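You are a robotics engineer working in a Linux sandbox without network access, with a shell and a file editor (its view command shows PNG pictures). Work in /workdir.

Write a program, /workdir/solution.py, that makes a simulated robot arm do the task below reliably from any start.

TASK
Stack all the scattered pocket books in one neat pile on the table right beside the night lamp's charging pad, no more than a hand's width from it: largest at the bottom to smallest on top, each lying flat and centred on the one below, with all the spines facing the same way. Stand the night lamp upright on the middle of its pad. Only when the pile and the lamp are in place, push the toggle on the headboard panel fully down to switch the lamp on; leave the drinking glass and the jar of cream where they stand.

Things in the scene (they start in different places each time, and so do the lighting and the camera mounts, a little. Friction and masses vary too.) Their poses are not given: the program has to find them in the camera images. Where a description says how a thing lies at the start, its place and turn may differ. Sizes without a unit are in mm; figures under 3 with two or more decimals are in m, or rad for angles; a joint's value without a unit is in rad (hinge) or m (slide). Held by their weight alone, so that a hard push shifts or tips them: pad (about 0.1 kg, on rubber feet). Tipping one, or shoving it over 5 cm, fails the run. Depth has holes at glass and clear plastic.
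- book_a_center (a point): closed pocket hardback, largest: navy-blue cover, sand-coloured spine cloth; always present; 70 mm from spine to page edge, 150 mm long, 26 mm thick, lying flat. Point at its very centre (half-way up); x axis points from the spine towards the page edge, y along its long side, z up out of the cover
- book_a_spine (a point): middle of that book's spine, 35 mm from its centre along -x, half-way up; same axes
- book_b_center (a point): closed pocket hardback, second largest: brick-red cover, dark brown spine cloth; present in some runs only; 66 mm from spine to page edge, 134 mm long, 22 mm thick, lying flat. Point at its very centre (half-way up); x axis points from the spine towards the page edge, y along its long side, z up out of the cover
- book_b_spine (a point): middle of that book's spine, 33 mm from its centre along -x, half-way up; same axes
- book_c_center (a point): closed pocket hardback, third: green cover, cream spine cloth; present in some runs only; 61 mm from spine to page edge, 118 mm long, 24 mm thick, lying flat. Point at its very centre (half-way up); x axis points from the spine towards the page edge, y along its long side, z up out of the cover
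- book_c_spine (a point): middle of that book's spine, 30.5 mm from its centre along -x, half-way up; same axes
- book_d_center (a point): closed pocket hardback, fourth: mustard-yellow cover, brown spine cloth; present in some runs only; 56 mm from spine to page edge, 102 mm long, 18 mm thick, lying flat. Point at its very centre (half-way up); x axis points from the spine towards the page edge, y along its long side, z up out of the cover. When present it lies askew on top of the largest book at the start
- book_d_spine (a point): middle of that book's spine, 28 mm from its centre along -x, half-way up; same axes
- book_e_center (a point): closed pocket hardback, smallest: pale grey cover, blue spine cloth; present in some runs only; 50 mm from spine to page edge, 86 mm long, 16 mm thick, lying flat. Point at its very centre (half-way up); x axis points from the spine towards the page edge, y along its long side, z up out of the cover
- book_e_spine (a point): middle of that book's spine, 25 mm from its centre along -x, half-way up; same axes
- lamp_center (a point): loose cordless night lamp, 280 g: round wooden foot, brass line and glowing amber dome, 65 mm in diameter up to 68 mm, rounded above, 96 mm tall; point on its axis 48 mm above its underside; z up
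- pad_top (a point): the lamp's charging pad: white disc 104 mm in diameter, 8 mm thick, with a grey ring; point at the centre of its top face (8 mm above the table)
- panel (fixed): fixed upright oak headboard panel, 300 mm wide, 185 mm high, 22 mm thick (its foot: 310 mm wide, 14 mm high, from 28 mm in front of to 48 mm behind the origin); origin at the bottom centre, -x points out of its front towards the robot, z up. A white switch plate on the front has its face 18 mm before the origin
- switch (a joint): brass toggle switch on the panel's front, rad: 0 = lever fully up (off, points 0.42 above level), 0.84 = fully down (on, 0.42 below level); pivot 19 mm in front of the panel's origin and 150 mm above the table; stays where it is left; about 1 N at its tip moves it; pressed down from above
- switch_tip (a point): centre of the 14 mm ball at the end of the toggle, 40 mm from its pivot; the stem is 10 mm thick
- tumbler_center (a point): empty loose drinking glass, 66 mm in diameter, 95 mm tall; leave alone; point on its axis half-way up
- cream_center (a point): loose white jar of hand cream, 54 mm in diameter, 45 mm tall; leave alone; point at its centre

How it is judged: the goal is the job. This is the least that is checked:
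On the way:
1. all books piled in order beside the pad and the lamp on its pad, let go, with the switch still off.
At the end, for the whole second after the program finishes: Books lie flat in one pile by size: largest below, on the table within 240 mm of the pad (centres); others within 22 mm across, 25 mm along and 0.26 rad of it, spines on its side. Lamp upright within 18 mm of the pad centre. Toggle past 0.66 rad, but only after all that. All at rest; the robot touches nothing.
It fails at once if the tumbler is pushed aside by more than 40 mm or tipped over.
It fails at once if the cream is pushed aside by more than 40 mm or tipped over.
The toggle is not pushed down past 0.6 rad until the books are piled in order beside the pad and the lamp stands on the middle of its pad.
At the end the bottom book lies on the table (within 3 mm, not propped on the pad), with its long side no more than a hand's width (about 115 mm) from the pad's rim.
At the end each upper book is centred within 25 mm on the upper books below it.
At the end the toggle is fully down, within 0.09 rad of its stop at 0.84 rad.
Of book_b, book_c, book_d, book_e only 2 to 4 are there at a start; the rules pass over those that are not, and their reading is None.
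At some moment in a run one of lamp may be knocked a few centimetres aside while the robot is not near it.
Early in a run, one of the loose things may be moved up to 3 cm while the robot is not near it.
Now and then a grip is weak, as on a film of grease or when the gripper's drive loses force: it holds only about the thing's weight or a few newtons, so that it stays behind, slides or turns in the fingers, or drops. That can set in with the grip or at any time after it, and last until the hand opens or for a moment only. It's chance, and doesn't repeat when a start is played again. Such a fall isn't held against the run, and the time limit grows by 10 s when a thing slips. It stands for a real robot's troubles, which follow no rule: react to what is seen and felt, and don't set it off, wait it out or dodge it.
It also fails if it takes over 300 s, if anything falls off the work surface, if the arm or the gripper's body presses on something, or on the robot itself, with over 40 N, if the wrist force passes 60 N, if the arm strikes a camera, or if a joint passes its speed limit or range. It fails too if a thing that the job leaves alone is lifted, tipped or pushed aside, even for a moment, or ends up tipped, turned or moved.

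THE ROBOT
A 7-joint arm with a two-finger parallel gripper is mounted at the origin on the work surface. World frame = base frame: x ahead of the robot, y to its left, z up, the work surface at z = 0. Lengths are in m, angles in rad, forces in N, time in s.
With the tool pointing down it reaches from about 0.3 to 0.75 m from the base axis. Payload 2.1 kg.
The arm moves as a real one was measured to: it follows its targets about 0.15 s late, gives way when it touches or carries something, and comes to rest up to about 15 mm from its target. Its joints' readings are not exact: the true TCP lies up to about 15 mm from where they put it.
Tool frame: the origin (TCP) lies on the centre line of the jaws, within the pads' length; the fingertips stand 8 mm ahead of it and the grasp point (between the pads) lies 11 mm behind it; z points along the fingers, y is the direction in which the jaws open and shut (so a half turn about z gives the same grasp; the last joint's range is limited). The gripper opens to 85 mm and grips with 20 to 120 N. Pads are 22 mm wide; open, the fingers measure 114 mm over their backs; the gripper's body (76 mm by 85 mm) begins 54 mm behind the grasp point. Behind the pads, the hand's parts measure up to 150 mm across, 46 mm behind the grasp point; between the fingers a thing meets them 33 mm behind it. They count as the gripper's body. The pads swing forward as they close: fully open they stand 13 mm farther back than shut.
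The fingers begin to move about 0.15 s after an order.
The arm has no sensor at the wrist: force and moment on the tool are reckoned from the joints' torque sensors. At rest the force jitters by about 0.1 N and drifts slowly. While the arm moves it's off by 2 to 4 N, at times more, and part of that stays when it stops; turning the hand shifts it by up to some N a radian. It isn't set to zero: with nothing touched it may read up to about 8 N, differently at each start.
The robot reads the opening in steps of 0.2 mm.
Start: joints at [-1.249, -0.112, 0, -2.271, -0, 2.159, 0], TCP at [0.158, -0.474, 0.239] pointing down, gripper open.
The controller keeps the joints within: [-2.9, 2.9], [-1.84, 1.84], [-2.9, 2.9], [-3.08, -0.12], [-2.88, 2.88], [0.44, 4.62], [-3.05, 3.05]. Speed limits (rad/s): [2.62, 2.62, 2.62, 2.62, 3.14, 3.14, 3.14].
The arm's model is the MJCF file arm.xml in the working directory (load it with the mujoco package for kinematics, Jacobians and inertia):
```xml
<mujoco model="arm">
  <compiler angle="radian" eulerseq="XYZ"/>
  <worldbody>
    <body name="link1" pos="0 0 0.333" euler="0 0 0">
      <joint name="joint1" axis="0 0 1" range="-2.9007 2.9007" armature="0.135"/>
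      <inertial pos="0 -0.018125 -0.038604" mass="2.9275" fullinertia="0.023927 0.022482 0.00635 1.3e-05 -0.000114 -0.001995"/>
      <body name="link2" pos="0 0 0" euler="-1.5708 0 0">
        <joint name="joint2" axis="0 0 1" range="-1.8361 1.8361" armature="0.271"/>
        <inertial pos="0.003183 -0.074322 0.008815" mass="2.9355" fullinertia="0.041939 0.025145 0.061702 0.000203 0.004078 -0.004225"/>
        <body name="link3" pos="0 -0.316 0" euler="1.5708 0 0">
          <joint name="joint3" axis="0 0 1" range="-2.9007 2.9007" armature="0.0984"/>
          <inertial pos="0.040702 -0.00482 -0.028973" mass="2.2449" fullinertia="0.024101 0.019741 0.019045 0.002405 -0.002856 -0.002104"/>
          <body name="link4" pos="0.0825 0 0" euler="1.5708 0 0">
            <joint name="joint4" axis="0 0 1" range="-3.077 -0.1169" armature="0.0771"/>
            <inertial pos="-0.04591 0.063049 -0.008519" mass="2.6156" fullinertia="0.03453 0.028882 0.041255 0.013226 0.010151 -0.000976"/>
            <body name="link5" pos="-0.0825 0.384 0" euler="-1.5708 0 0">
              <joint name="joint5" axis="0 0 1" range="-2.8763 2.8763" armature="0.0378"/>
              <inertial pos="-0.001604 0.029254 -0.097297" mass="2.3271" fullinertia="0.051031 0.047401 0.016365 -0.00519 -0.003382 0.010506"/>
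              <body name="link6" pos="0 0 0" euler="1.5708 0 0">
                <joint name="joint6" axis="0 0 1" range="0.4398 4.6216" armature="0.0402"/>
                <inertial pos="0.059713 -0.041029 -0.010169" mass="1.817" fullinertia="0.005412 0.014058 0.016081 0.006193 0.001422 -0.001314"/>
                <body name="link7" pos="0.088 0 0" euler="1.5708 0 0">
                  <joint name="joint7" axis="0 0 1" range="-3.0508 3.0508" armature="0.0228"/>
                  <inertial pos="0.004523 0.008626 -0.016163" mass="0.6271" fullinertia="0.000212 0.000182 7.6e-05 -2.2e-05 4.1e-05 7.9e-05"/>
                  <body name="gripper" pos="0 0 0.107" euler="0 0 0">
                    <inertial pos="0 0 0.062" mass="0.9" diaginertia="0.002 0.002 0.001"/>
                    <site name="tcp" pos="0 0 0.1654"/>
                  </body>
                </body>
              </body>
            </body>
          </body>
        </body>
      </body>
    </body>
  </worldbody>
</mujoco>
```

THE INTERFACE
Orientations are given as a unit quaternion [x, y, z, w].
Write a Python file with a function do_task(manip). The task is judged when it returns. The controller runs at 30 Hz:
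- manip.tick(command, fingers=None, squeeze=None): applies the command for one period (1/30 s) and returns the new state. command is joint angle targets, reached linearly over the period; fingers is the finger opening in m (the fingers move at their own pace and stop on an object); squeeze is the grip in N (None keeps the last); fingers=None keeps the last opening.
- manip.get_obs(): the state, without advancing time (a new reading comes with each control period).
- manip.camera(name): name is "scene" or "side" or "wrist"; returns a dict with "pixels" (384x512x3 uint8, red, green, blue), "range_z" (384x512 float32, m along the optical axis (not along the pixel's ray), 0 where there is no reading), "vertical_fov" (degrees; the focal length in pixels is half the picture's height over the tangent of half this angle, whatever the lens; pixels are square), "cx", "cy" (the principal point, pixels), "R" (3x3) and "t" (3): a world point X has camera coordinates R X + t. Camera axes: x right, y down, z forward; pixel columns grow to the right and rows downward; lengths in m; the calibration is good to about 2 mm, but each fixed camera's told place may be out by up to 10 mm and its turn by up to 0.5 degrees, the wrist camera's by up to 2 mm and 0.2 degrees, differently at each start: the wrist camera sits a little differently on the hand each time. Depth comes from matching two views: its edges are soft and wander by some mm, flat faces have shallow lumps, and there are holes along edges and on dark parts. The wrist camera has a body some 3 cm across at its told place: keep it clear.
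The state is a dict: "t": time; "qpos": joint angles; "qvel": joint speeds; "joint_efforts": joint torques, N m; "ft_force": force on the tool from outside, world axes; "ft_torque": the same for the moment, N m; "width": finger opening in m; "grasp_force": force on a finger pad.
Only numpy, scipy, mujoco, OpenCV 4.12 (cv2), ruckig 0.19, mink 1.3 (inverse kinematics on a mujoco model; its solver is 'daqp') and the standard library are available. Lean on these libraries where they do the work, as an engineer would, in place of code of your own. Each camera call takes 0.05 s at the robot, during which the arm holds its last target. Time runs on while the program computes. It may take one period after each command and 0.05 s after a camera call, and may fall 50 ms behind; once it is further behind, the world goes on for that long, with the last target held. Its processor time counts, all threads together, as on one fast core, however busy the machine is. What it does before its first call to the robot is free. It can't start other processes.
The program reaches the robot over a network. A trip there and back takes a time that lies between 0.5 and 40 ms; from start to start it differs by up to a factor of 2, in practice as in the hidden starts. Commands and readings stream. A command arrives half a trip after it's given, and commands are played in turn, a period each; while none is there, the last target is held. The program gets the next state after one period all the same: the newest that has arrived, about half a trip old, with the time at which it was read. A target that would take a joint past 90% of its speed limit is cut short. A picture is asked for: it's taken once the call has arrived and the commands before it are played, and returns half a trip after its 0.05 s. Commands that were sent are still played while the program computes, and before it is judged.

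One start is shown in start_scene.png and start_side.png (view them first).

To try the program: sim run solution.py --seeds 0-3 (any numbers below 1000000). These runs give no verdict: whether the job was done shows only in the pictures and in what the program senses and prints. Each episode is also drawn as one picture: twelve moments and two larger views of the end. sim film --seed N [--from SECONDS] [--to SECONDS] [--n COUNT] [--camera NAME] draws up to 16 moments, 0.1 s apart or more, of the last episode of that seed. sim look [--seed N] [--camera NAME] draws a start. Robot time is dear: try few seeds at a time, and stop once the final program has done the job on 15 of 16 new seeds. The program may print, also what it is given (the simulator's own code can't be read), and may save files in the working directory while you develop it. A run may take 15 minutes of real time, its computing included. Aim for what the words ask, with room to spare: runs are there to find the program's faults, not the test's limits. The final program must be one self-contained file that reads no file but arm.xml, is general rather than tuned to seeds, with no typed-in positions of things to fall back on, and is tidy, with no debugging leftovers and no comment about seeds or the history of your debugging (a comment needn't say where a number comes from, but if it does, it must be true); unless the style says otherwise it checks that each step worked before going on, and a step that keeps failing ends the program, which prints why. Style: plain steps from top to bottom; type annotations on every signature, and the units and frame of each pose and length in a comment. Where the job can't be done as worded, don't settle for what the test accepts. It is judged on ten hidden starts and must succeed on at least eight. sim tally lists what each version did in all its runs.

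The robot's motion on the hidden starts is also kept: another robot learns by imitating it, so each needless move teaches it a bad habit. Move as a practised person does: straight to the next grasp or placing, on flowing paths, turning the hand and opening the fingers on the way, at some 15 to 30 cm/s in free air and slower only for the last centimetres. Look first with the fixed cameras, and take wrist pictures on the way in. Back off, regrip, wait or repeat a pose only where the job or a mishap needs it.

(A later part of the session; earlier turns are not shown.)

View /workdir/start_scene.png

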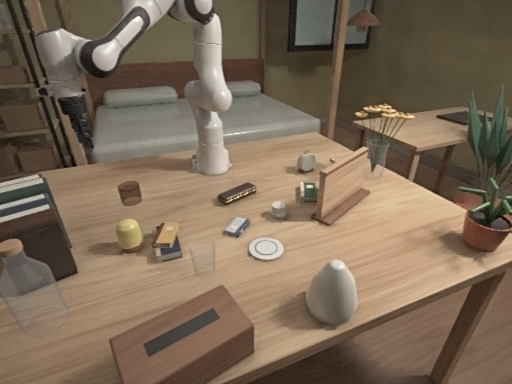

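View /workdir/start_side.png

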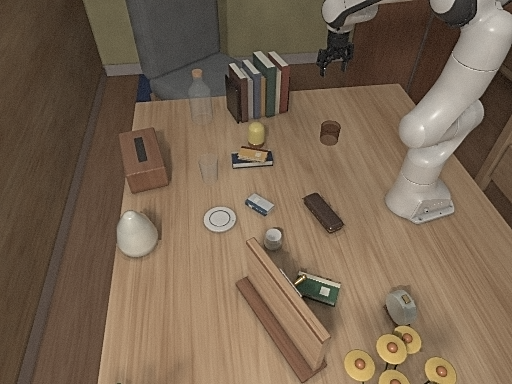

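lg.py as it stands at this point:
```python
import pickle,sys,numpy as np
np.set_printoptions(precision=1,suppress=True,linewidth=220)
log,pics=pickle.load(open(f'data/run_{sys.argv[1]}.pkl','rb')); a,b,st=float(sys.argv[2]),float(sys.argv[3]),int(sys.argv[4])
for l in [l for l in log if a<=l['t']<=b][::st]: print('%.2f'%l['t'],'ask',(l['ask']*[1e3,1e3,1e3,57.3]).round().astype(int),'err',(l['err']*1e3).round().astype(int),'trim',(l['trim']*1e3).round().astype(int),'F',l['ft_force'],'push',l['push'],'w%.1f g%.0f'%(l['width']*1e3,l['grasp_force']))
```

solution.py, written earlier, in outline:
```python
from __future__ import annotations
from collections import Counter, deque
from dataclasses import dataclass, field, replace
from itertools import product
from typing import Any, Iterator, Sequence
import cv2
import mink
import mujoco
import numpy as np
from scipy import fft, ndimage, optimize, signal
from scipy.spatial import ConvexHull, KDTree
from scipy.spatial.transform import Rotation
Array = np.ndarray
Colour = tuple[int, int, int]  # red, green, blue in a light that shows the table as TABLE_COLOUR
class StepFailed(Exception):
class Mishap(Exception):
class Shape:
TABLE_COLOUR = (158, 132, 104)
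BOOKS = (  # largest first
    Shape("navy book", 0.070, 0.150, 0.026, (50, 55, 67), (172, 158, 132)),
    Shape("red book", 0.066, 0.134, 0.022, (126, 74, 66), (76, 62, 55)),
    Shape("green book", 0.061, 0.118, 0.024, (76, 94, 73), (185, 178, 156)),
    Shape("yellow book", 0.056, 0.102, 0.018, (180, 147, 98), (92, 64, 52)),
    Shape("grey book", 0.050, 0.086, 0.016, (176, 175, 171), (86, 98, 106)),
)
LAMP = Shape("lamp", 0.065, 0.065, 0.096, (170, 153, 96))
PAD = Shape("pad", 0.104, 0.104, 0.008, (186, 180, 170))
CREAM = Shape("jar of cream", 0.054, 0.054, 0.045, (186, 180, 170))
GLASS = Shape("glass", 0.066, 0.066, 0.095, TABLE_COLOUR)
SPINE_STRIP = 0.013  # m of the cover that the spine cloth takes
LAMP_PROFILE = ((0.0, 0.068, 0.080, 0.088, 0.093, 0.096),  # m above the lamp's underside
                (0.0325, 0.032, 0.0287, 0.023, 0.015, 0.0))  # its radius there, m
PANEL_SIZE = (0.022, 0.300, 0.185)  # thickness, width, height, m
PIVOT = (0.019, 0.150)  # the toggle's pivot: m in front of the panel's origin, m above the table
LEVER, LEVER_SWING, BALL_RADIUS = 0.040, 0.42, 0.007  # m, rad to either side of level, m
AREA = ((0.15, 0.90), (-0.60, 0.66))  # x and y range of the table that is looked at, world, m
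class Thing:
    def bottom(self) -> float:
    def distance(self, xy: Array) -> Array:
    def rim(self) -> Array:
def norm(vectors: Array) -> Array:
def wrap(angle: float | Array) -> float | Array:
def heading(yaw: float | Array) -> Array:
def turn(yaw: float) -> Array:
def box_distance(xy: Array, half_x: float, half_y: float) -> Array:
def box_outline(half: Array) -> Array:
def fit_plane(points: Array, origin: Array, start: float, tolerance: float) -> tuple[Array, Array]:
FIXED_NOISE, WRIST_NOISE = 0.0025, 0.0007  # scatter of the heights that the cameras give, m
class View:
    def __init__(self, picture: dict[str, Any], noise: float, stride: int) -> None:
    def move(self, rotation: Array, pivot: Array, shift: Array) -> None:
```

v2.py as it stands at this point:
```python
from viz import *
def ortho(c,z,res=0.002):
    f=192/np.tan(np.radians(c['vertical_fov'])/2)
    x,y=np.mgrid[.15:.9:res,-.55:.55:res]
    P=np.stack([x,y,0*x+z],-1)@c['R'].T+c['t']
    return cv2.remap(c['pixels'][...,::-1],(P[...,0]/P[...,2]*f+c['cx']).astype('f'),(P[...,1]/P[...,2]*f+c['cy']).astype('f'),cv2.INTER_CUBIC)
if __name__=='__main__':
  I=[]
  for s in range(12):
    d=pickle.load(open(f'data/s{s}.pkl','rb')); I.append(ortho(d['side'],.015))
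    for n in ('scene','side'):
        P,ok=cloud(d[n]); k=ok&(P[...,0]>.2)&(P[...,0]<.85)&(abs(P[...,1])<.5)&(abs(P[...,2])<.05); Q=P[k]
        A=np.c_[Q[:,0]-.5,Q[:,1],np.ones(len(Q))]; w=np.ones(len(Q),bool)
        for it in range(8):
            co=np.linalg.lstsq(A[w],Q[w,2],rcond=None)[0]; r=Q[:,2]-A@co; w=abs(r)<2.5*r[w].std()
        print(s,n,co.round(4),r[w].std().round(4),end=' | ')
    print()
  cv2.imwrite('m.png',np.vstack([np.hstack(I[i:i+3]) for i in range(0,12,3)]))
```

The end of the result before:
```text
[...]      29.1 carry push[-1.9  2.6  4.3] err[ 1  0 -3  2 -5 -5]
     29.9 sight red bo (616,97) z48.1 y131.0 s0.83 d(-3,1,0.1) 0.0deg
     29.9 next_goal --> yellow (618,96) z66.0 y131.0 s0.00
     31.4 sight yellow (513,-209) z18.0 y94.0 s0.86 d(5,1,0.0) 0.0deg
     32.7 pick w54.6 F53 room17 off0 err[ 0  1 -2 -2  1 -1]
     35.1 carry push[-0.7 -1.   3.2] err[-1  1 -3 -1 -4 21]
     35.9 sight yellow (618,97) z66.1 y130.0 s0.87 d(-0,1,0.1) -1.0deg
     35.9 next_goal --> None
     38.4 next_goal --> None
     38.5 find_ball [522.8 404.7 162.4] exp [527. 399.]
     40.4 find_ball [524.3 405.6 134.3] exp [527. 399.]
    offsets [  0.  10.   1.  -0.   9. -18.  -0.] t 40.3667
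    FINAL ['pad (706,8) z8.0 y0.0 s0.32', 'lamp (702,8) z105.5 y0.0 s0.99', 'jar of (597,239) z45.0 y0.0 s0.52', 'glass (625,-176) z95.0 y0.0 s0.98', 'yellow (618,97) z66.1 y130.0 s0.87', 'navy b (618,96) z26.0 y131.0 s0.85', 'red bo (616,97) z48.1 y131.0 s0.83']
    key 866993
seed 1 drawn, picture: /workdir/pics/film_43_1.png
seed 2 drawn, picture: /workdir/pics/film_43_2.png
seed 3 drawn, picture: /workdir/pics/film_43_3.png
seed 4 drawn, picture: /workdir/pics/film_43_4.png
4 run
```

```bash
cd /workdir; python lg.py 715955 4.2 7.3 1 | cut -c1-170 | awk 'NR<26 || NR>52'; echo; python lg.py 866993 8.0 9.5 1; echo; python lg.py 669085 42.1 43.6 1
cat > pv.py <<'E'
import pickle,sys,numpy as np,cv2
def load(k):
    log,pics=pickle.load(open(f'data/run_{k}.pkl','rb'))
    return log,[(n,t,dict(c,pixels=cv2.imdecode(c['pixels'],1),range_z=(cv2.imdecode(c['range_z'],-1)/2e4).astype(np.float32)),q,o) for n,t,c,q,o in pics]
if __name__=='__main__':
    I=[]
    for a in sys.argv[1:]:
        k,n,t=a.split(':'); _,P=load(k); c=min((p for p in P if p[0]==n),key=lambda p:abs(p[1]-float(t)))
        im=c[2]['pixels'][...,::-1].copy(); cv2.putText(im,'%s %.1f'%(k,c[1]),(5,15),0,.5,(0,255,255)); I.append(im)
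    while len(I)%3: I.append(0*I[0])
    cv2.imwrite('m.png',np.vstack([np.hstack(I[i:i+3]) for i in range(0,len(I),3)]))
E
python pv.py 866993:wrist:15.8 866993:wrist:17.2 866993:wrist:35.9 669085:wrist:42.1 669085:wrist:44 669085:wrist:37.9 669085:wrist:31.5 669085:scene:31 669085:side:31
```

View /workdir/m.png

```text
4.20 ask [473 183  49  31] err [2 0 3 2 2 1] trim [ 2 -2  2 -9 -5 -2] F [-1.2  0.5  0.1] push [ 0.7  0.4 -0.5] w78.0 g0
4.23 ask [473 183  46  31] err [2 0 2 2 2 1] trim [ 2 -2  2 -9 -5 -2] F [-1.5 -0.2  0.3] push [ 0.1  0.7 -0.1] w78.0 g0
4.27 ask [473 183  44  31] err [1 0 2 2 2 1] trim [ 2 -2  2 -9 -5 -1] F [-0.8  0.2 -0.3] push [-0.2  0.   0.1] w78.0 g0
4.30 ask [473 183  42  31] err [1 0 2 2 2 1] trim [ 2 -2  2 -9 -5 -1] F [-1.5 -0.   0.5] push [ 0.4  0.3 -0.4] w78.0 g0
4.33 ask [473 183  40  31] err [1 0 1 2 2 1] trim [ 2 -2  2 -9 -5 -1] F [-2.9 -1.2 -0. ] push [-0.3  0.1  0.3] w78.0 g0
4.37 ask [473 183  38  31] err [0 0 1 2 2 2] trim [ 2 -2  3 -9 -4 -1] F [-2.6 -1.2  1. ] push [-1.5 -0.9 -0.2] w78.0 g0
4.40 ask [473 183  37  31] err [0 0 0 2 2 2] trim [ 2 -2  3 -9 -4 -1] F [-3.1 -1.4  1. ] push [-1.1 -0.8  0.8] w78.0 g0
4.43 ask [473 183  36  31] err [0 0 0 2 2 2] trim [ 2 -2  3 -9 -4 -1] F [-2.9 -1.1  0.9] push [-1.5 -1.   0.7] w78.0 g0
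4.47 ask [473 183  35  31] err [0 0 0 2 2 2] trim [ 2 -2  3 -9 -4  0] F [-2.9 -0.9  1.2] push [-1.2 -0.6  0.6] w78.0 g0
4.50 ask [473 183  34  31] err [0 0 0 3 2 3] trim [ 2 -2  2 -9 -4  0] F [-3.  -1.1  1.6] push [-1.1 -0.4  0.8] w78.0 g0
4.53 ask [473 183  34  31] err [0 0 0 3 1 3] trim [ 2 -2  2 -8 -4  0] F [-3.2 -1.4  1. ] push [-1.1 -0.6  1.1] w75.6 g0
4.72 ask [473 183  34  31] err [0 0 0 3 1 3] trim [ 2 -2  2 -8 -4  0] F [-2.7 -0.3  1.5] push [-1.1 -0.8  0.4] w54.5 g53
4.75 ask [473 183  34  31] err [-1  0 -2  2  2  3] trim [ 2 -2  2 -8 -4  0] F [-1.9 -0.2  1.5] push [-0.6  0.3  0.9] w54.5 g53
4.78 ask [473 183  34  31] err [-1  0 -2  2  3  3] trim [ 2 -2  2 -8 -4  0] F [-3.3 -0.3  0.7] push [0.1 0.4 1. ] w54.5 g53
4.82 ask [473 183  34  31] err [-1  0 -2  2  3  3] trim [ 2 -2  2 -8 -4  1] F [-3.4  0.4  1.1] push [-1.2  0.3  0.2] w54.5 g53
4.85 ask [473 183  34  31] err [ 0  0 -2  2  2  3] trim [ 2 -2  2 -8 -4  1] F [-3.   0.7  1.3] push [-1.2  0.9  0.5] w54.5 g53
4.88 ask [473 183  34  31] err [ 0  0 -1  3  2  3] trim [ 2 -2  2 -8 -3  1] F [-2.9  0.4  1.2] push [-0.7  1.1  0.6] w54.5 g53
4.92 ask [473 183  34  31] err [ 0  0 -1  3  2  3] trim [ 2 -2  2 -8 -3  2] F [-3.4  0.3  0.4] push [-0.6  0.8  0.5] w54.5 g53
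4.95 ask [473 183  34  31] err [ 0  0 -1  3  1  3] trim [ 2 -2  2 -8 -3  2] F [-3.   0.6  0.8] push [-0.9  0.6 -0.3] w54.5 g53
4.98 ask [473 183  35  31] err [0 0 0 3 2 3] trim [ 2 -2  2 -7 -3  2] F [-3.7  0.5 -0.5] push [-0.5  0.8  0.1] w54.5 g53
5.02 ask [473 183  37  31] err [0 0 0 3 2 3] trim [ 2 -2  2 -7 -3  2] F [-2.7  0.2 -1.1] push [-1.1  0.6 -1.1] w54.5 g53
5.05 ask [473 183  40  31] err [-1  0  1  2  2  3] trim [ 2 -2  2 -7 -3  3] F [-1.2 -0.  -1.8] push [-0.1  0.3 -1.5] w54.3 g53
5.08 ask [473 183  43  31] err [-1  0  3  2  2  3] trim [ 2 -2  2 -7 -3  3] F [-0.2 -0.2 -1.7] push [ 1.3  0.1 -2.1] w54.3 g53
5.12 ask [473 183  47  31] err [-1  0  4  2  2  3] trim [ 2 -2  2 -7 -3  3] F [-0.4 -0.2 -2.2] push [ 2.1 -0.1 -1.8] w54.3 g53
5.15 ask [473 183  51  31] err [-1  0  4  2  2  1] trim [ 2 -2  2 -7 -3  3] F [-0.8 -0.3 -2.7] push [ 1.8 -0.  -2.2] w54.3 g53
6.08 ask [329 164  41 -38] err [ 3  1 -1  2 -2  9] trim [ 2  0  3 -3 -4  3] F [-0.1  1.6 -1.1] push [-0.6  1.   1.4] w54.3 g53
6.12 ask [326 164  37 -39] err [ 3  1 -1  2 -1 10] trim [ 2  0  3 -3 -4  3] F [-1.5  2.  -0.3] push [-0.2  1.  -0.6] w54.3 g53
6.15 ask [324 164  33 -40] err [ 3  1 -1  2 -1 10] trim [ 2  0  3 -3 -4  3] F [-0.5  0.8  0.9] push [-1.7  1.4  0.2] w54.3 g53
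6.18 ask [323 164  29 -40] err [ 3  1  0  2 -1 11] trim [ 3  0  3 -3 -4  3] F [ 1.   1.3 -0.3] push [-0.6  0.2  1.3] w54.3 g53
6.22 ask [323 164  25 -40] err [ 2  1  0  2 -1 10] trim [ 3  0  3 -3 -4  3] F [-0.5 -0.7 -0.9] push [0.9 0.7 0.2] w54.3 g53
6.25 ask [322 164  22 -40] err [2 1 0 1 0 8] trim [ 3  0  3 -3 -4  3] F [ 0.5 -0.2  0. ] push [-0.7 -1.3 -0.5] w54.3 g53
6.28 ask [322 164  19 -41] err [1 1 1 1 0 7] trim [ 3  0  3 -3 -4  3] F [ 1.5 -0.9 -0.4] push [ 0.3 -0.8  0.5] w54.3 g53
6.32 ask [322 164  16 -41] err [0 0 1 1 0 6] trim [ 3  0  3 -3 -4  3] F [ 1.7  0.9 -1. ] push [ 1.3 -1.4  0.1] w54.3 g53
6.35 ask [322 164  14 -41] err [-1  0  1  2 -1  6] trim [ 3  0  3 -3 -4  3] F [ 0.9  1.2 -1.5] push [ 1.5  0.4 -0.5] w54.3 g53
6.38 ask [322 164  13 -41] err [-1 -1  1  2 -1  6] trim [ 3  0  3 -3 -4  3] F [ 1.9  1.4 -1. ] push [ 0.7  0.6 -1.1] w54.3 g53
6.42 ask [322 164  11 -41] err [-2 -1  1  2 -1  6] trim [ 3  0  3 -3 -4  3] F [1.  1.  0.1] push [ 1.7  0.8 -0.5] w54.3 g53
6.45 ask [322 164  10 -41] err [-2 -1  1  2 -2  6] trim [ 2  0  3 -3 -4  3] F [0.8 0.7 0.5] push [0.8 0.4 0.5] w54.3 g53
6.48 ask [322 164   9 -41] err [-3 -1  0  2 -2  6] trim [ 2  0  3 -3 -4  3] F [-11.   -3.9  44.6] push [0.7 0.1 1. ] w54.5 g58
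6.52 ask [325 165   9 -41] err [ 0  0  0  2 -2  6] trim [ 2  0  3 -3 -4  3] F [-1.   0.1  7.4] push [-11.1  -4.5  45. ] w54.5 g53
6.55 ask [325 165   9 -41] err [ 0  0  0  2 -1  6] trim [ 2  0  3 -3 -4  3] F [-1.4 -0.1  9.3] push [-1.2 -0.5  7.9] w54.5 g54
6.58 ask [325 165   9 -41] err [ 0  0  0  2 -1  6] trim [ 2  0  3 -3 -4  3] F [-1.4 -0.   9.9] push [-1.5 -0.7  9.8] w54.5 g54
6.77 ask [325 165   9 -41] err [ 0  0  0  2 -1  6] trim [ 2  0  3 -3 -4  3] F [0.7 1.3 1.8] push [-1.5 -0.6 10.3] w68.5 g0
6.80 ask [325 165   9 -41] err [ 0  0  0  2 -1  6] trim [ 2  0  3 -3 -4  4] F [0.5 1.1 2. ] push [0.5 0.7 2.3] w72.8 g0
6.83 ask [325 165   9 -41] err [ 0  0  0  2 -1  6] trim [ 2  0  3 -3 -4  4] F [0.3 1.2 1.9] push [0.3 0.4 2.3] w73.9 g0
6.87 ask [325 165   9 -41] err [ 0  0  0  2 -1  6] trim [ 2  0  3 -3 -5  5] F [0.3 1.2 1.8] push [0.1 0.5 2. ] w74.1 g0
6.90 ask [325 165   9 -41] err [ 0  0  0  2 -1  6] trim [ 2  0  3 -3 -5  5] F [0.4 1.2 1.7] push [0.1 0.5 1.7] w74.1 g0
6.93 ask [325 165   9 -41] err [ 0  0  0  2 -1  6] trim [ 2  0  3 -3 -5  6] F [-0.   1.   1.2] push [0.1 0.4 1.5] w74.1 g0
6.97 ask [325 165  10 -41] err [ 0  0  0  2 -1  6] trim [ 2  0  3 -2 -5  7] F [-0.3  1.1  0.3] push [-0.2  0.2  1. ] w74.1 g0
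7.00 ask [325 165  12 -41] err [-1  0  0  1  0  6] trim [ 2  0  3 -2 -5  7] F [-0.2  0.3  1.1] push [-0.5  0.3  0. ] w74.1 g0
7.03 ask [325 165  14 -41] err [-1 -1  1  1  1  6] trim [ 2 -1  3 -2 -5  8] F [ 0.2 -0.3 -0.4] push [-0.3 -0.5  0.8] w74.1 g0
7.07 ask [325 165  18 -41] err [-2 -1  1  0  2  6] trim [ 2 -1  3 -2 -5  8] F [ 0.7 -0.5 -1.1] push [ 0.1 -0.9 -0.7] w74.1 g0
7.10 ask [325 165  24 -41] err [-2 -1  2  0  2  6] trim [ 2 -1  3 -2 -4  9] F [ 0.1 -1.4 -2.8] push [ 0.5 -1.1 -1.3] w74.1 g0
7.13 ask [325 165  30 -41] err [-2 -1  2  0  3  6] trim [ 1 -1  3 -2 -4 10] F [ 1.2  0.1 -4. ] push [-0.  -1.9 -2.7] w74.1 g0
7.17 ask [325 165  38 -41] err [-3 -1  2  0  3  6] trim [ 1 -1  3 -2 -4 10] F [ 0.9  0.  -1.7] push [ 0.9 -0.2 -3.6] w74.1 g0
7.28 ask [325 165  47 -41] err [-3 -1  2  0  3  6] trim [ 1 -1  3 -2 -4 11] F [0.5 0.4 0.4] push [ 0.6 -0.3 -1.2] w74.1 g0

8.03 ask [ 526 -445   71  -87] err [ 0  0  1  2 -1  1] trim [ 0  0  3  4 -5 16] F [-3.5  1.7 -1.1] push [ 0.2  1.4 -0.2] w85.1 g0
8.06 ask [ 526 -445   68  -87] err [ 0  0  1  2 -1  1] trim [ 0  0  3  4 -5 16] F [-3.6  1.6 -1.8] push [-0.1  0.4  0.2] w85.1 g0
8.09 ask [ 526 -445   65  -87] err [ 0  0  0  2 -1  0] trim [ 0  1  3  4 -5 16] F [-4.4  1.2 -1.5] push [-0.1  0.3 -0.4] w85.1 g0
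8.12 ask [ 526 -445   63  -87] err [ 0  0  0  2 -1  0] trim [ 0  1  3  4 -5 16] F [-4.2  0.4 -2.1] push [-0.9 -0.  -0.2] w85.1 g0
8.16 ask [ 526 -445   61  -87] err [ 0  0  0  2 -1  0] trim [ 0  1  3  4 -5 16] F [-3.3  1.7 -2.3] push [-0.6 -0.8 -0.7] w85.1 g0
8.19 ask [ 526 -445   59  -87] err [ 0  0  0  2 -1  0] trim [ 0  1  3  5 -6 16] F [-2.8  2.2 -2. ] push [ 0.3  0.5 -0.8] w85.1 g0
8.22 ask [ 526 -445   58  -87] err [ 0  0  0  2 -1  0] trim [ 0  1  3  5 -6 16] F [-2.8  3.  -1.9] push [ 0.7  0.9 -0.5] w85.1 g0
8.26 ask [ 526 -445   57  -87] err [ 0  0  0  1 -1  0] trim [ 0  1  3  5 -6 16] F [-3.   2.7 -1.3] push [ 0.7  1.5 -0.3] w85.1 g0
8.29 ask [ 526 -445   57  -87] err [ 0  0  0  1 -1  0] trim [ 0  1  3  5 -6 16] F [-3.6  2.4 -1.4] push [0.4 1.2 0.2] w82.6 g0
8.47 ask [ 526 -445   56  -87] err [ 0  0  0  1 -2  0] trim [ 0  1  3  5 -6 16] F [-4.5  1.5 -2.6] push [-0.2  0.8  0.1] w63.2 g55
8.51 ask [ 526 -445   56  -87] err [ 0  1 -2  3  0  0] trim [ 0  1  3  5 -6 16] F [-3.8  1.7 -4.1] push [-1.  -0.1 -1.1] w63.2 g55
8.54 ask [ 526 -445   56  -87] err [ 0  1 -2  3  0  0] trim [ 0  1  3  5 -6 16] F [-3.5  1.8 -4.4] push [-0.3  0.1 -2.6] w63.2 g55
8.57 ask [ 526 -445   56  -87] err [ 0  1 -2  2 -1  0] trim [ 0  1  3  5 -6 16] F [-4.2  1.7 -2.5] push [-0.1  0.1 -2.7] w63.2 g55
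8.61 ask [ 526 -445   56  -87] err [ 0  0 -1  2 -1  0] trim [ 0  1  3  5 -6 16] F [-4.1  1.1 -0.2] push [-0.7  0.  -0.7] w63.2 g56
8.64 ask [ 526 -445   56  -87] err [ 0  0 -1  2 -1  0] trim [ 0  1  2  5 -6 16] F [-4.   1.  -0.1] push [-0.5 -0.5  1.5] w63.2 g56
8.68 ask [ 526 -445   57  -87] err [ 0  0 -1  2 -1  0] trim [ 0  1  2  5 -6 16] F [-3.4  0.6 -3.6] push [-0.4 -0.5  1.4] w63.5 g46
8.71 ask [ 526 -445   57  -87] err [ 0  0 -1  2 -1  0] trim [ 0  1  2  5 -6 16] F [-3.9  0.9 -3.2] push [ 0.2 -0.9 -1.9] w64.6 g14
8.74 ask [ 526 -445   58  -87] err [ 0  0  0  2 -1  0] trim [ 0  1  2  5 -6 16] F [-4.   0.5 -3.3] push [-0.3 -0.5 -1.4] w64.9 g8
8.78 ask [ 526 -445   60  -87] err [ 0  0  0  2 -1  0] trim [ 0  1  2  6 -6 16] F [-4.1  0.5 -3.1] push [-0.4 -0.9 -1.4] w65.0 g6
8.81 ask [ 526 -445   62  -87] err [0 1 1 2 0 0] trim [ 0  1  2  6 -6 16] F [-4.  -0.4 -3.2] push [-0.5 -0.8 -1.1] w65.0 g5
8.84 ask [ 526 -444   65  -87] err [0 1 2 3 0 0] trim [ 0  1  2  6 -6 16] F [-4.3 -2.  -3.3] push [-0.3 -1.5 -1.1] w65.0 g3
8.88 ask [ 526 -443   68  -87] err [-1  1  3  3  1  0] trim [ 0  1  2  6 -6 16] F [-3.3 -0.4 -1.6] push [-0.5 -2.9 -1.1] w64.9 g2
8.91 ask [ 525 -442   72  -87] err [-1  2  4  3  1  0] trim [ 0  1  2  6 -6 16] F [-3.  -1.4 -0.5] push [ 0.4 -1.2  0.6] w64.6 g3
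8.94 ask [ 524 -440   76  -87] err [-1  3  4  3  2 -1] trim [ 0  1  2  6 -6 16] F [-4.2 -2.1 -1.8] push [ 0.6 -2.   1.5] w63.8 g4
8.97 ask [ 523 -437   80  -87] err [-2  3  4  3  3 -2] trim [ 0  1  2  6 -6 15] F [-2.5 -1.1 -0.3] push [-0.5 -2.5  0.2] w61.4 g5
9.01 ask [ 521 -433   83  -87] err [-2  4  3  4  4 -4] trim [ 0  2  2  7 -5 15] F [-3.4  0.2  1. ] push [ 1.1 -1.3  1.6] w58.9 g6
9.04 ask [ 520 -429   86  -87] err [-3  4  2  5  5 -7] trim [ 0  2  2  7 -5 14] F [-3.3 -1.9  1.2] push [ 0.2 -0.1  2.7] w55.8 g1
9.07 ask [ 518 -424   89  -87] err [ -3   3   1   5   5 -11] trim [ 0  2  2  7 -5 13] F [-2.9 -1.3  0.2] push [ 0.3 -2.   2.6] w50.8 g0
9.11 ask [ 516 -419   92  -87] err [ -3   3  -1   3   4 -14] trim [ 0  2  2  7 -5 12] F [-2.8  1.1  1.3] push [ 0.6 -1.3  1.5] w45.7 g0
9.14 ask [ 513 -413   94  -87] err [ -2   2  -1   2   2 -16] trim [ 0  2  2  7 -5 10] F [-3.   1.   1.7] push [0.6 1.  2.4] w40.5 g0
9.18 ask [ 511 -408   95  -87] err [ -1   1  -1   1   0 -17] trim [-1  2  2  7 -5  8] F [-5.6  0.9  0.3] push [0.4 0.9 2.6] w35.3 g0
9.21 ask [ 509 -402   97  -87] err [  0   0  -1  -1  -1 -17] trim [-1  2  2  7 -5  7] F [-4.3  2.1  1.7] push [-2.   0.7  1.1] w30.0 g0
9.24 ask [ 507 -397   98  -87] err [  0  -1   0  -1  -2 -17] trim [-1  2  2  7 -5  5] F [-3.6 -0.1  0.1] push [-0.6  1.7  2.3] w24.6 g0
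9.28 ask [ 505 -391   98  -87] err [  1  -2   0  -2  -3 -16] trim [-1  2  2  7 -5  3] F [-5.2 -0.4 -2. ] push [ 0.  -0.4  0.6] w25.7 g0
9.31 ask [ 503 -387   99  -87] err [  2  -2   1  -2  -3 -15] trim [ 0  2  2  7 -5  2] F [-5.2  0.4 -0.1] push [-1.4 -0.7 -1.3] w30.4 g0
9.34 ask [ 501 -382   99  -87] err [  2  -2   2  -2  -3 -13] trim [ 0  2  2  7 -5  1] F [-5.3  0.9 -0.3] push [-1.3  0.1  0.5] w35.3 g0
9.38 ask [ 500 -379   99  -87] err [  3  -2   3  -2  -3 -11] trim [ 0  2  2  7 -6 -1] F [-5.1  1.3 -1.2] push [-1.3  0.6  0.3] w40.4 g0
9.41 ask [ 499 -377   99  -87] err [  3  -2   3  -2  -3 -10] trim [ 0  2  3  7 -6 -2] F [-5.5  2.5 -0.5] push [-1.   0.9 -0.6] w45.3 g0
9.44 ask [ 499 -375   99  -87] err [ 3 -2  3 -1 -2 -8] trim [ 0  2  3  7 -6 -2] F [-5.   1.8  0.4] push [-1.3  2.   0.1] w50.3 g0
9.47 ask [ 498 -374   99  -87] err [ 3 -2  3 -1 -2 -7] trim [ 1  2  3  7 -6 -3] F [-4.4  1.   0.6] push [-0.7  1.1  1. ] w55.2 g0

42.12 ask [513 417 235  31] err [ 1 -4  1  0  0  1] trim [-1  0  3 -7 -2 -1] F [-2.4  2.8 -4.3] push [ 0.2 -0.1 -0.9] w0.0 g0
42.15 ask [512 418 235  31] err [-1 -3  1  1  2  5] trim [-1  0  3 -7 -1  0] F [-2.3  2.7 -4.6] push [-0.4  0.8  0.3] w0.0 g0
42.18 ask [512 418 235  31] err [-1 -2  1  1  2  5] trim [-1  0  3 -7 -1  0] F [-2.2  2.5 -4.3] push [-0.3  0.7  0. ] w0.0 g0
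42.22 ask [512 418 235  31] err [-1 -2  1  1  2  5] trim [-1 -1  3 -7 -1  1] F [-2.4  2.6 -4.3] push [-0.2  0.5  0.3] w0.0 g0
42.25 ask [512 418 235  31] err [-1 -2  1  1  2  5] trim [-1 -1  3 -7 -1  1] F [-2.5  2.5 -4.3] push [-0.3  0.5  0.3] w0.0 g0
42.28 ask [512 418 234  31] err [-1 -2  1  1  2  5] trim [-1 -1  3 -7 -1  2] F [-2.2  2.7 -3.5] push [-0.4  0.4  0.2] w0.0 g0
42.32 ask [512 418 233  31] err [-1 -2  0  1  2  5] trim [-2 -1  3 -7 -1  2] F [-2.3  2.5 -3. ] push [-0.1  0.6  1. ] w0.0 g0
42.35 ask [511 419 232  31] err [-1 -1  0  2  1  5] trim [-2 -1  3 -7 -1  3] F [-1.2  1.7 -3.2] push [-0.2  0.3  1.3] w0.0 g0
42.38 ask [511 419 229  31] err [-1 -1 -1  3  0  5] trim [-2 -1  3 -7 -1  3] F [-0.1  2.7 -2.1] push [ 0.8 -0.4  1.1] w0.0 g0
42.42 ask [510 419 226  31] err [-1 -1 -2  4 -2  4] trim [-2 -1  3 -7 -1  3] F [ 0.7  1.4 -1.9] push [1.8 0.5 2. ] w0.0 g0
42.45 ask [509 420 222  31] err [-1  0 -2  5 -3  3] trim [-2 -1  3 -7 -1  3] F [ 1.7  1.9 -2. ] push [ 2.6 -0.7  2.2] w0.0 g0
42.48 ask [508 420 218  31] err [ 0  0 -3  5 -3  1] trim [-2 -1  3 -7 -1  3] F [-0.2  2.2 -3. ] push [ 3.6 -0.2  2.1] w0.0 g0
42.52 ask [506 421 213  31] err [ 0  0 -3  6 -4 -1] trim [-2 -1  3 -7 -1  3] F [-1.7  0.9 -1.9] push [1.7 0.  1.1] w0.0 g0
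42.55 ask [505 421 207  31] err [ 1  1 -3  6 -4 -3] trim [-2 -1  3 -7 -1  3] F [-2.5  1.1 -2.1] push [ 0.2 -1.3  2.2] w0.0 g0
42.58 ask [505 421 202  31] err [ 2  1 -2  6 -4 -4] trim [-1 -1  3 -7 -1  3] F [-2.3  1.9 -3. ] push [-0.6 -1.1  2. ] w0.0 g0
42.62 ask [504 422 197  31] err [ 2  1 -2  6 -4 -5] trim [-1 -1  3 -7 -1  3] F [-1.7  0.6 -4.7] push [-0.4 -0.3  1.1] w0.0 g0
42.65 ask [503 422 192  31] err [ 3  1 -1  6 -4 -6] trim [-1 -1  3 -7 -1  3] F [-1.1  0.8 -4.5] push [ 0.2 -1.6 -0.6] w0.0 g0
42.68 ask [503 422 188  31] err [ 3  1  0  6 -3 -7] trim [-1 -1  3 -7 -1  3] F [-1.8  2.3 -4.9] push [ 0.8 -1.4 -0.4] w0.0 g0
42.72 ask [503 422 185  31] err [ 3  1  0  5 -3 -7] trim [ 0 -1  3 -7 -1  3] F [-2.7  1.2 -5.8] push [ 0.1  0.2 -0.8] w0.0 g0
42.75 ask [503 422 181  31] err [ 2  0  0  5 -3 -7] trim [ 0 -1  3 -7 -1  3] F [-2.2  1.6 -7.1] push [-0.8 -1.  -1.7] w0.0 g0
42.78 ask [503 422 179  31] err [ 2  0  0  5 -2 -7] trim [ 0 -1  3 -7 -1  3] F [-3.1  2.3 -5.5] push [-0.3 -0.6 -3. ] w0.0 g0
42.82 ask [503 422 176  31] err [ 2  0  0  5 -2 -7] trim [ 0 -1  3 -7 -1  3] F [-4.2  0.8 -2.4] push [-1.3  0.1 -1.4] w0.0 g1
42.85 ask [503 422 174  31] err [ 1  0  0  4 -2 -7] trim [ 0 -1  3 -7 -1  3] F [-4.1  0.1 -2.5] push [-2.4 -1.4  1.7] w0.0 g1
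42.88 ask [503 422 172  31] err [ 2  0 -1  5 -3 -7] trim [ 1 -1  3 -7 -1  3] F [-3.7  0.2 -2.5] push [-2.2 -2.1  1.6] w0.0 g1
42.92 ask [503 422 170  31] err [ 2  0 -2  6 -4 -7] trim [ 1 -1  3 -7 -1  3] F [-4.5  0.  -2.3] push [-1.8 -2.   1.6] w-0.0 g1
42.95 ask [503 422 168  31] err [ 2  0 -2  7 -5 -7] trim [ 1 -1  3 -7 -1  3] F [-4.4 -0.2 -2.4] push [-2.6 -2.2  1.8] w0.0 g1
42.98 ask [503 422 166  31] err [ 2  0 -3  7 -5 -7] trim [ 1 -1  3 -7 -1  3] F [-3.8  0.1 -2.9] push [-2.5 -2.4  1.7] w0.0 g1
43.02 ask [503 422 164  31] err [ 2  0 -4  8 -5 -7] trim [ 1 -1  3 -7 -1  3] F [-3.9  0.4 -3.1] push [-1.9 -2.1  1.2] w0.0 g1
43.05 ask [503 422 162  31] err [ 2  0 -4  8 -6 -7] trim [ 2 -1  3 -7 -1  3] F [-3.1  0.3 -2.3] push [-2.  -1.8  1. ] w0.0 g1
43.08 ask [503 422 160  31] err [ 2  0 -4  8 -6 -7] trim [ 2 -1  3 -7 -1  3] F [-3.3  1.6 -1.8] push [-1.2 -1.9  1.8] w0.0 g1
43.12 ask [503 422 158  31] err [ 2  0 -4  8 -6 -7] trim [ 2 -1  3 -7 -1  3] F [-3.5  1.2 -3.8] push [-1.4 -0.6  2.3] w0.0 g1
43.15 ask [503 422 156  31] err [ 2  0 -3  8 -6 -7] trim [ 2 -1  3 -7 -1  3] F [-3.5  1.4 -3. ] push [-1.6 -1.   0.3] w0.0 g1
43.18 ask [503 422 154  31] err [ 2  0 -3  8 -6 -7] trim [ 2 -1  3 -7 -1  3] F [-2.5  0.6 -4.3] push [-1.6 -0.8  1.1] w0.0 g1
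43.22 ask [503 422 152  31] err [ 2  0 -3  8 -6 -7] trim [ 2 -1  3 -7 -1  3] F [-3.1  0.4 -5. ] push [-0.6 -1.5 -0.2] w0.0 g1
43.25 ask [503 422 151  31] err [ 1  0 -2  8 -6 -7] trim [ 3 -1  3 -7 -1  3] F [-3.   0.6 -4.2] push [-1.3 -1.8 -0.9] w-0.0 g1
43.28 ask [503 422 149  31] err [ 1  0 -2  8 -5 -7] trim [ 3 -1  3 -7 -1  3] F [-3.4  0.5 -4.4] push [-1.1 -1.6 -0.1] w-0.0 g1
43.32 ask [503 422 147  31] err [ 1  0 -2  7 -5 -7] trim [ 3 -1  3 -7 -1  3] F [-2.3  0.4 -4.5] push [-1.5 -1.7 -0.3] w-0.0 g1
43.35 ask [503 422 146  31] err [ 0 -1 -2  7 -5 -7] trim [ 3 -1  3 -7 -1  3] F [-5.7 -2.3 10.3] push [-0.4 -1.8 -0.4] w0.0 g9
43.38 ask [503 423 147  31] err [ 0  0  0  7 -5 -7] trim [ 3 -1  3 -6 -1  2] F [-6.5 -2.7  5.2] push [-3.8 -4.4 14.4] w0.0 g4
43.42 ask [503 423 147  31] err [ 0  0  0  6 -4 -7] trim [ 3 -1  3 -6 -1  2] F [-1.3  1.5 -1.1] push [-4.3 -4.5  8.6] w0.0 g1
43.45 ask [503 423 147  31] err [ 0  0 -1  6 -4 -7] trim [ 3 -1  3 -6 -2  1] F [-1.9  2.3  0.1] push [ 0.9 -0.3  2.1] w-0.0 g2
43.48 ask [503 423 147  31] err [ 0  0 -1  6 -4 -7] trim [ 3 -1  3 -5 -2  0] F [-2.   2.2  0.6] push [0.3 0.5 3. ] w-0.0 g2
43.52 ask [503 423 148  31] err [ 0  0 -1  6 -4 -7] trim [ 3 -1  3 -5 -2  0] F [-2.   1.9 -1.1] push [0.1 0.3 3.2] w-0.0 g1
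43.55 ask [503 423 149  31] err [ 0  0 -1  6 -3 -7] trim [ 3 -1  3 -5 -2 -1] F [-0.8  2.3 -3.3] push [0.1 0.1 1.4] w-0.0 g0
43.58 ask [503 423 150  31] err [ 0  0  0  6 -3 -7] trim [ 3 -1  3 -4 -2 -2] F [-0.3  2.6 -4.8] push [ 1.2  0.4 -0.8] w0.0 g0
```

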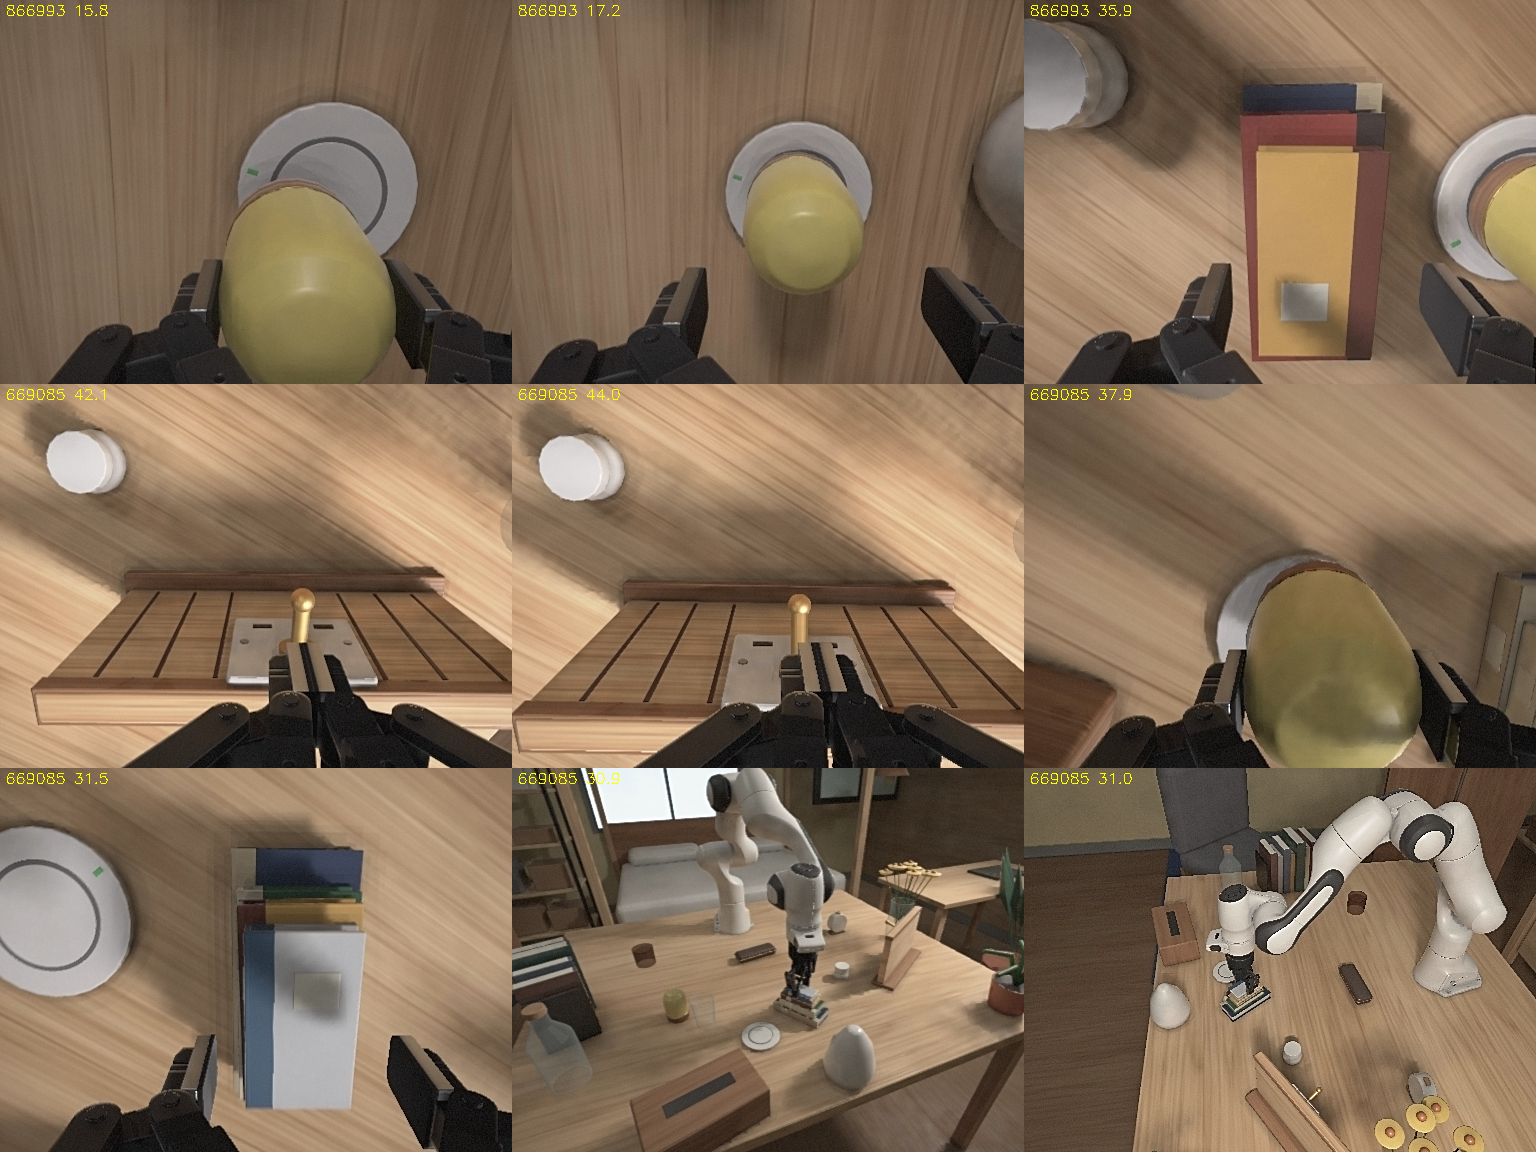

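```bash
cd /workdir; export OPENBLAS_NUM_THREADS=1; cat > t3.py <<'E'
import pickle,numpy as np,solution as S,pv
from solution import *
np.set_printoptions(precision=3,suppress=True,linewidth=200)
class M:
    def __init__(s,d): s.d=d
    def get_obs(s): return s.d['obs']
    def camera(s,n): return s.d[n]
ab=[];pr=[]
R=S.rough_fit; rec=[]
def rf(v,g): r=R(v,g); rec.append(r); return r
S.rough_fit=rf
for s in range(36):
  for again in (0,1):
    d=pickle.load(open(f'data/s{s}.pkl','rb'))
    if again: d.update(d['again'])
    m=M(d); a=Arm(m); rec.clear(); sc=Scene(m,a)
    for b in BOOKS[1:]:
        if b in sc.things:
            pr.append((round(sc.things[b].score,2),s,b.name)); o=[r.score for r in rec if r.shape is b and norm(r.xy-sc.things[b].xy)>.04]
        else: o=[r.score for r in rec if r.shape is b]
        if o: ab.append((round(max(o),2),s,b.name))
    if not again: first=sc
    else:
        assert first.books==sc.books
        for k in sc.things:
            if norm(sc.things[k].xy-first.things[k].xy)>.006 or abs(wrap(sc.things[k].yaw-first.things[k].yaw))>.12: print('differs',s,k.name,sc.things[k].xy-first.things[k].xy,wrap(sc.things[k].yaw-first.things[k].yaw))
    if s==11 and not again:
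        L=sc.things[LAMP]; print(L.xy, sc.clutter[norm(sc.clutter[:,:2]-L.xy)<.085])
print(sorted(pr)[:8]); print(sorted(ab)[::-1][:8])
m0=m
for k in ('669085','866993','38370','715955'):
    log,P=pv.load(k); m=M({'obs':m0.d['obs'],'scene':P[0][2],'side':P[1][2]}); sc=Scene(m,Arm(m)); F=[p for p in P[2:] if p[0]!='wrist']; print(k)
    for p,q in zip(F[::2],F[1::2]):
        m.d.update(scene=p[2],side=q[2]); V=sc.fixed_views(); out=[]
        for sh in (LAMP,GLASS,CREAM,PAD):
            t=find_round(V,sc.things[sh]); ref=sc.things[sh]
            if t is None and sh is LAMP: ref=replace(ref,xy=sc.things[PAD].xy); t=find_round(V,ref)
            out.append('%-22s'%('--' if t is None else '%s %.2f/%.2f'%(((t.xy-ref.xy)*1e3).round().astype(int),t.score,ref.score)))
        print('  %.1f'%p[1],*out)
E
python t3.py
```

```text
differs 4 navy book [-0.001  0.005] 3.1415926535897922
differs 10 navy book [-0.002  0.   ] -3.089232776029964
[ 0.449 -0.475] [[ 0.44  -0.55   0.154]
 [ 0.45  -0.55   0.145]
 [ 0.46  -0.55   0.053]
 [ 0.47  -0.55   0.195]
 [ 0.48  -0.55   0.201]
 [ 0.48  -0.54   0.199]
 [ 0.49  -0.54   0.204]
 [ 0.5   -0.54   0.197]]
[(0.42, 34, 'grey book'), (0.43, 6, 'red book'), (0.43, 10, 'grey book'), (0.44, 10, 'grey book'), (0.44, 18, 'green book'), (0.44, 22, 'red book'), (0.45, 23, 'grey book'), (0.45, 31, 'grey book')]
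[(0.28, 16, 'grey book'), (0.27, 16, 'grey book'), (0.22, 16, 'yellow book'), (0.2, 34, 'grey book'), (0.2, 30, 'grey book'), (0.2, 14, 'grey book'), (0.2, 10, 'grey book'), (0.19, 30, 'grey book')]
669085
  4.2 [ 0 -1] 0.96/0.94      [0 0] 0.98/0.98        [2 2] 0.57/0.63        [2 0] 0.72/0.72       
  6.1 [-1 -1] 0.93/0.94      [0 0] 0.98/0.98        [0 0] 0.60/0.63        [2 2] 0.73/0.72       
  9.1 [0 1] 0.95/0.94        [0 0] 0.98/0.98        [-2  0] 0.62/0.63      [0 0] 0.73/0.72       
  11.1 [-1 -2] 1.00/0.94      [-4  0] 0.61/0.98      [0 0] 0.62/0.63        [0 0] 0.76/0.72       
  14.9 [ 0 -1] 0.91/0.94      [0 0] 0.97/0.98        [2 0] 0.55/0.63        [2 0] 0.73/0.72       
  18.2 [ 1 -2] 1.00/0.94      --                     [0 0] 0.60/0.63        [2 0] 0.75/0.72       
  21.6 [0 1] 0.92/0.94        [0 0] 0.98/0.98        [-2  0] 0.71/0.63      [2 0] 0.71/0.72       
  24.3 [-2 -1] 1.00/0.94      --                     [2 0] 0.56/0.63        [0 0] 0.72/0.72       
  27.8 [ 1 -1] 0.94/0.94      [0 0] 0.98/0.98        [-2 -2] 0.62/0.63      [2 0] 0.71/0.72       
  30.9 [0 0] 1.00/0.94        --                     [2 0] 0.61/0.63        [0 0] 0.75/0.72       
  35.0 [-1 -1] 0.96/0.94      [2 2] 0.93/0.98        [0 0] 0.61/0.63        [0 0] 0.75/0.72       
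  38.7 [-4  0] 0.95/0.94      [0 2] 0.79/0.98        [0 0] 0.63/0.63        [2 0] 0.46/0.72       
  41.9 [-3 -1] 0.96/0.94      [0 0] 0.98/0.98        [-4  0] 0.73/0.63      [2 0] 0.46/0.72       
  44.1 [-4  0] 0.96/0.94      [0 0] 0.98/0.98        [-2 -4] 0.63/0.63      [2 0] 0.44/0.72       
866993
  3.3 [-1 -1] 0.95/0.94      [0 0] 0.99/0.98        [-2  0] 0.61/0.52      [0 0] 0.77/0.75       
  5.2 [-1  1] 0.99/0.94      [0 0] 0.93/0.98        [0 0] 0.53/0.52        [-8 16] 0.74/0.75     
  8.4 [ 4 -3] 0.96/0.94      [0 0] 0.99/0.98        [2 2] 0.50/0.52        [-8 14] 0.74/0.75     
  12.2 [-3 -2] 0.95/0.94      [0 0] 0.99/0.98        [0 0] 0.46/0.52        [-8 14] 0.74/0.75     
  16.6 [-10  15] 0.99/0.94    --                     [0 0] 0.54/0.52        [-8 16] 0.46/0.75     
  20.3 [-10  16] 0.97/0.94    [0 0] 0.99/0.98        [0 2] 0.55/0.52        [-8 16] 0.46/0.75     
  23.6 [-12  16] 0.97/0.94    [ 5 -2] 0.63/0.98      [0 0] 0.51/0.52        [-6 16] 0.41/0.75     
  26.5 [-11  15] 0.98/0.94    [0 0] 0.99/0.98        [0 0] 0.53/0.52        [-8 16] 0.45/0.75     
  29.3 [-12  16] 0.99/0.94    --                     [0 0] 0.44/0.52        [-6 16] 0.41/0.75     
  32.5 [-11  17] 0.97/0.94    [-1 -1] 0.92/0.98      [0 0] 0.56/0.52        [-8 16] 0.45/0.75     
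  35.3 [-12  16] 0.99/0.94    --                     [-2  0] 0.52/0.52      [-8 16] 0.43/0.75     
  38.3 [-12  15] 0.98/0.94    [0 0] 0.99/0.98        [0 0] 0.53/0.52        [-8 16] 0.44/0.75     
  40.4 [-11  16] 0.99/0.94    [0 0] 0.99/0.98        [0 0] 0.55/0.52        [-8 16] 0.45/0.75     
38370
  4.7 [0 2] 0.92/0.85        [0 0] 0.99/0.94        [ 0 -2] 0.63/0.56      [0 0] 0.75/0.75       
  6.6 [0 0] 0.92/0.85        [0 0] 0.91/0.94        [0 0] 0.62/0.56        [0 0] 0.73/0.75       
  10.5 [0 2] 0.94/0.85        [0 0] 0.93/0.94        [0 0] 0.58/0.56        [0 0] 0.74/0.75       
  13.1 [0 3] 0.95/0.85        --                     [-2  0] 0.62/0.56      [-2  0] 0.76/0.75     
  16.9 [-1  2] 0.94/0.85      [0 0] 0.97/0.94        [ 0 -2] 0.60/0.56      [-2  0] 0.75/0.75     
  20.0 [0 5] 0.99/0.85        --                     [0 0] 0.61/0.56        [0 0] 0.72/0.75       
  22.5 [0 1] 0.92/0.85        [0 0] 0.93/0.94        [0 0] 0.63/0.56        [-2  0] 0.75/0.75     
  24.3 [0 3] 1.00/0.85        --                     [0 0] 0.55/0.56        [-2  0] 0.76/0.75     
  27.8 [0 2] 0.90/0.85        [0 0] 0.99/0.94        [0 0] 0.62/0.56        [0 0] 0.75/0.75       
  30.9 [0 3] 1.00/0.85        --                     [0 0] 0.54/0.56        [-2  0] 0.74/0.75     
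  34.6 [-1  2] 0.95/0.85      [0 0] 0.99/0.94        [0 0] 0.57/0.56        [-2  0] 0.73/0.75     
  38.8 [-7 -5] 0.95/0.85      [0 0] 0.82/0.94        [0 0] 0.65/0.56        [2 0] 0.40/0.75       
  41.8 [-7 -3] 0.92/0.85      [0 0] 0.99/0.94        [-2  0] 0.63/0.56      [0 0] 0.48/0.75       
  44.0 [-53 -62] 0.87/0.85    [-2 -2] 0.92/0.94      [-4  0] 0.66/0.56      [-4 -4] 0.66/0.75     
715955
  4.6 [ 0 -1] 0.90/0.91      [0 0] 0.99/0.97        [-2  2] 0.63/0.58      [0 0] 0.76/0.73       
  6.7 [-1  0] 0.93/0.91      [0 0] 0.99/0.97        [-2  2] 0.65/0.58      [0 0] 0.75/0.73       
  9.5 [0 1] 0.92/0.91        [0 0] 0.99/0.97        [0 0] 0.59/0.58        [0 0] 0.74/0.73       
  12.2 [-1 -1] 0.91/0.91      [-2  0] 0.99/0.97      [0 0] 0.62/0.58        [0 0] 0.75/0.73       
  15.1 [0 2] 0.92/0.91        [0 0] 0.96/0.97        [-2  0] 0.55/0.58      [0 0] 0.76/0.73       
  17.0 [-1  3] 0.86/0.91      [-2  0] 0.99/0.97      [0 0] 0.63/0.58        [0 0] 0.76/0.73       
  19.9 [-1  2] 0.88/0.91      [0 0] 0.99/0.97        [-2  0] 0.63/0.58      [0 0] 0.74/0.73       
  22.2 [-1  1] 0.88/0.91      [-2  0] 0.99/0.97      [-2  0] 0.58/0.58      [0 0] 0.74/0.73       
  25.7 [-1  0] 0.90/0.91      [0 0] 0.98/0.97        [-2  2] 0.65/0.58      [0 0] 0.73/0.73       
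  28.8 [-2  3] 0.93/0.91      [0 0] 0.99/0.97        [-2  2] 0.58/0.58      [0 0] 0.74/0.73       
  32.5 [-2  1] 0.88/0.91      [0 0] 0.99/0.97        [0 2] 0.60/0.58        [0 0] 0.74/0.73       
  36.3 [-3 -2] 0.97/0.91      --                     [0 2] 0.62/0.58        [0 0] 0.46/0.73       
  39.3 [-3 -3] 0.94/0.91      [0 0] 0.99/0.97        [-2  0] 0.63/0.58      [0 2] 0.48/0.73       
  41.5 [-3 -3] 0.99/0.91      [0 0] 0.99/0.97        [-2  0] 0.59/0.58      [0 2] 0.47/0.73
```

```bash
cd /workdir; sim film --seed 1 --from 41.6 --to 44.6 --n 16 --camera scene; python lg.py 38370 42.6 43.6 3
```

```text
picture: /workdir/pics/part_0_1.png
42.61 ask [520 387 185  49] err [ 3  0  2  6 -5  5] trim [  1  -2   3 -13  -3   3] F [-1.6  7.2 -1.8] push [-0.5  0.3 -1.6] w0.0 g0
42.71 ask [520 387 178  49] err [ 1 -1  1  5 -4  5] trim [  1  -2   3 -13  -3   3] F [-3.5  4.7  0.1] push [-1.4 -1.   0.4] w0.0 g1
42.81 ask [520 387 172  49] err [ 2  0 -2  9 -8  5] trim [  2  -2   3 -13  -3   3] F [-2.8  3.4 -0.1] push [-3.1 -3.8  0.3] w0.0 g1
42.91 ask [520 387 166  49] err [ 2  1 -3 10 -9  6] trim [  3  -2   3 -13  -3   3] F [-2.9  5.5  0.1] push [-3.9 -2.7  0.2] w0.0 g1
43.01 ask [520 387 160  49] err [ 2  1 -3  9 -9  6] trim [  3  -2   3 -13  -3   3] F [-2.5  6.1  1. ] push [-1.2 -0.5  0.8] w0.0 g1
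43.11 ask [520 387 154  49] err [ 1  0 -2  9 -8  6] trim [  4  -2   3 -13  -3   3] F [-2.6  6.3  0.2] push [-2.1 -2.1  0.1] w0.0 g1
43.21 ask [520 387 149  49] err [ 0  0 -1  9 -8  6] trim [  4  -2   3 -13  -3   3] F [-1.7  8.  -0.5] push [-1.1  0.8  0.8] w0.0 g1
43.31 ask [521 388 147  49] err [ 0  0  0  8 -7  6] trim [  4  -2   3 -13  -3   4] F [-7.4  4.2  5.2] push [-6.3 -1.4 14. ] w0.0 g3
43.41 ask [521 388 147  49] err [ 0  0 -1  8 -6  6] trim [  4  -2   3 -12  -4   6] F [-2.3  6.7  1. ] push [-1.  -0.2  2.1] w0.0 g1
43.51 ask [521 388 150  49] err [ 0  0  0  7 -5  6] trim [  4  -2   3 -11  -5   8] F [-0.1  6.5 -2.7] push [ 1.2  0.2 -2.5] w0.0 g0
```

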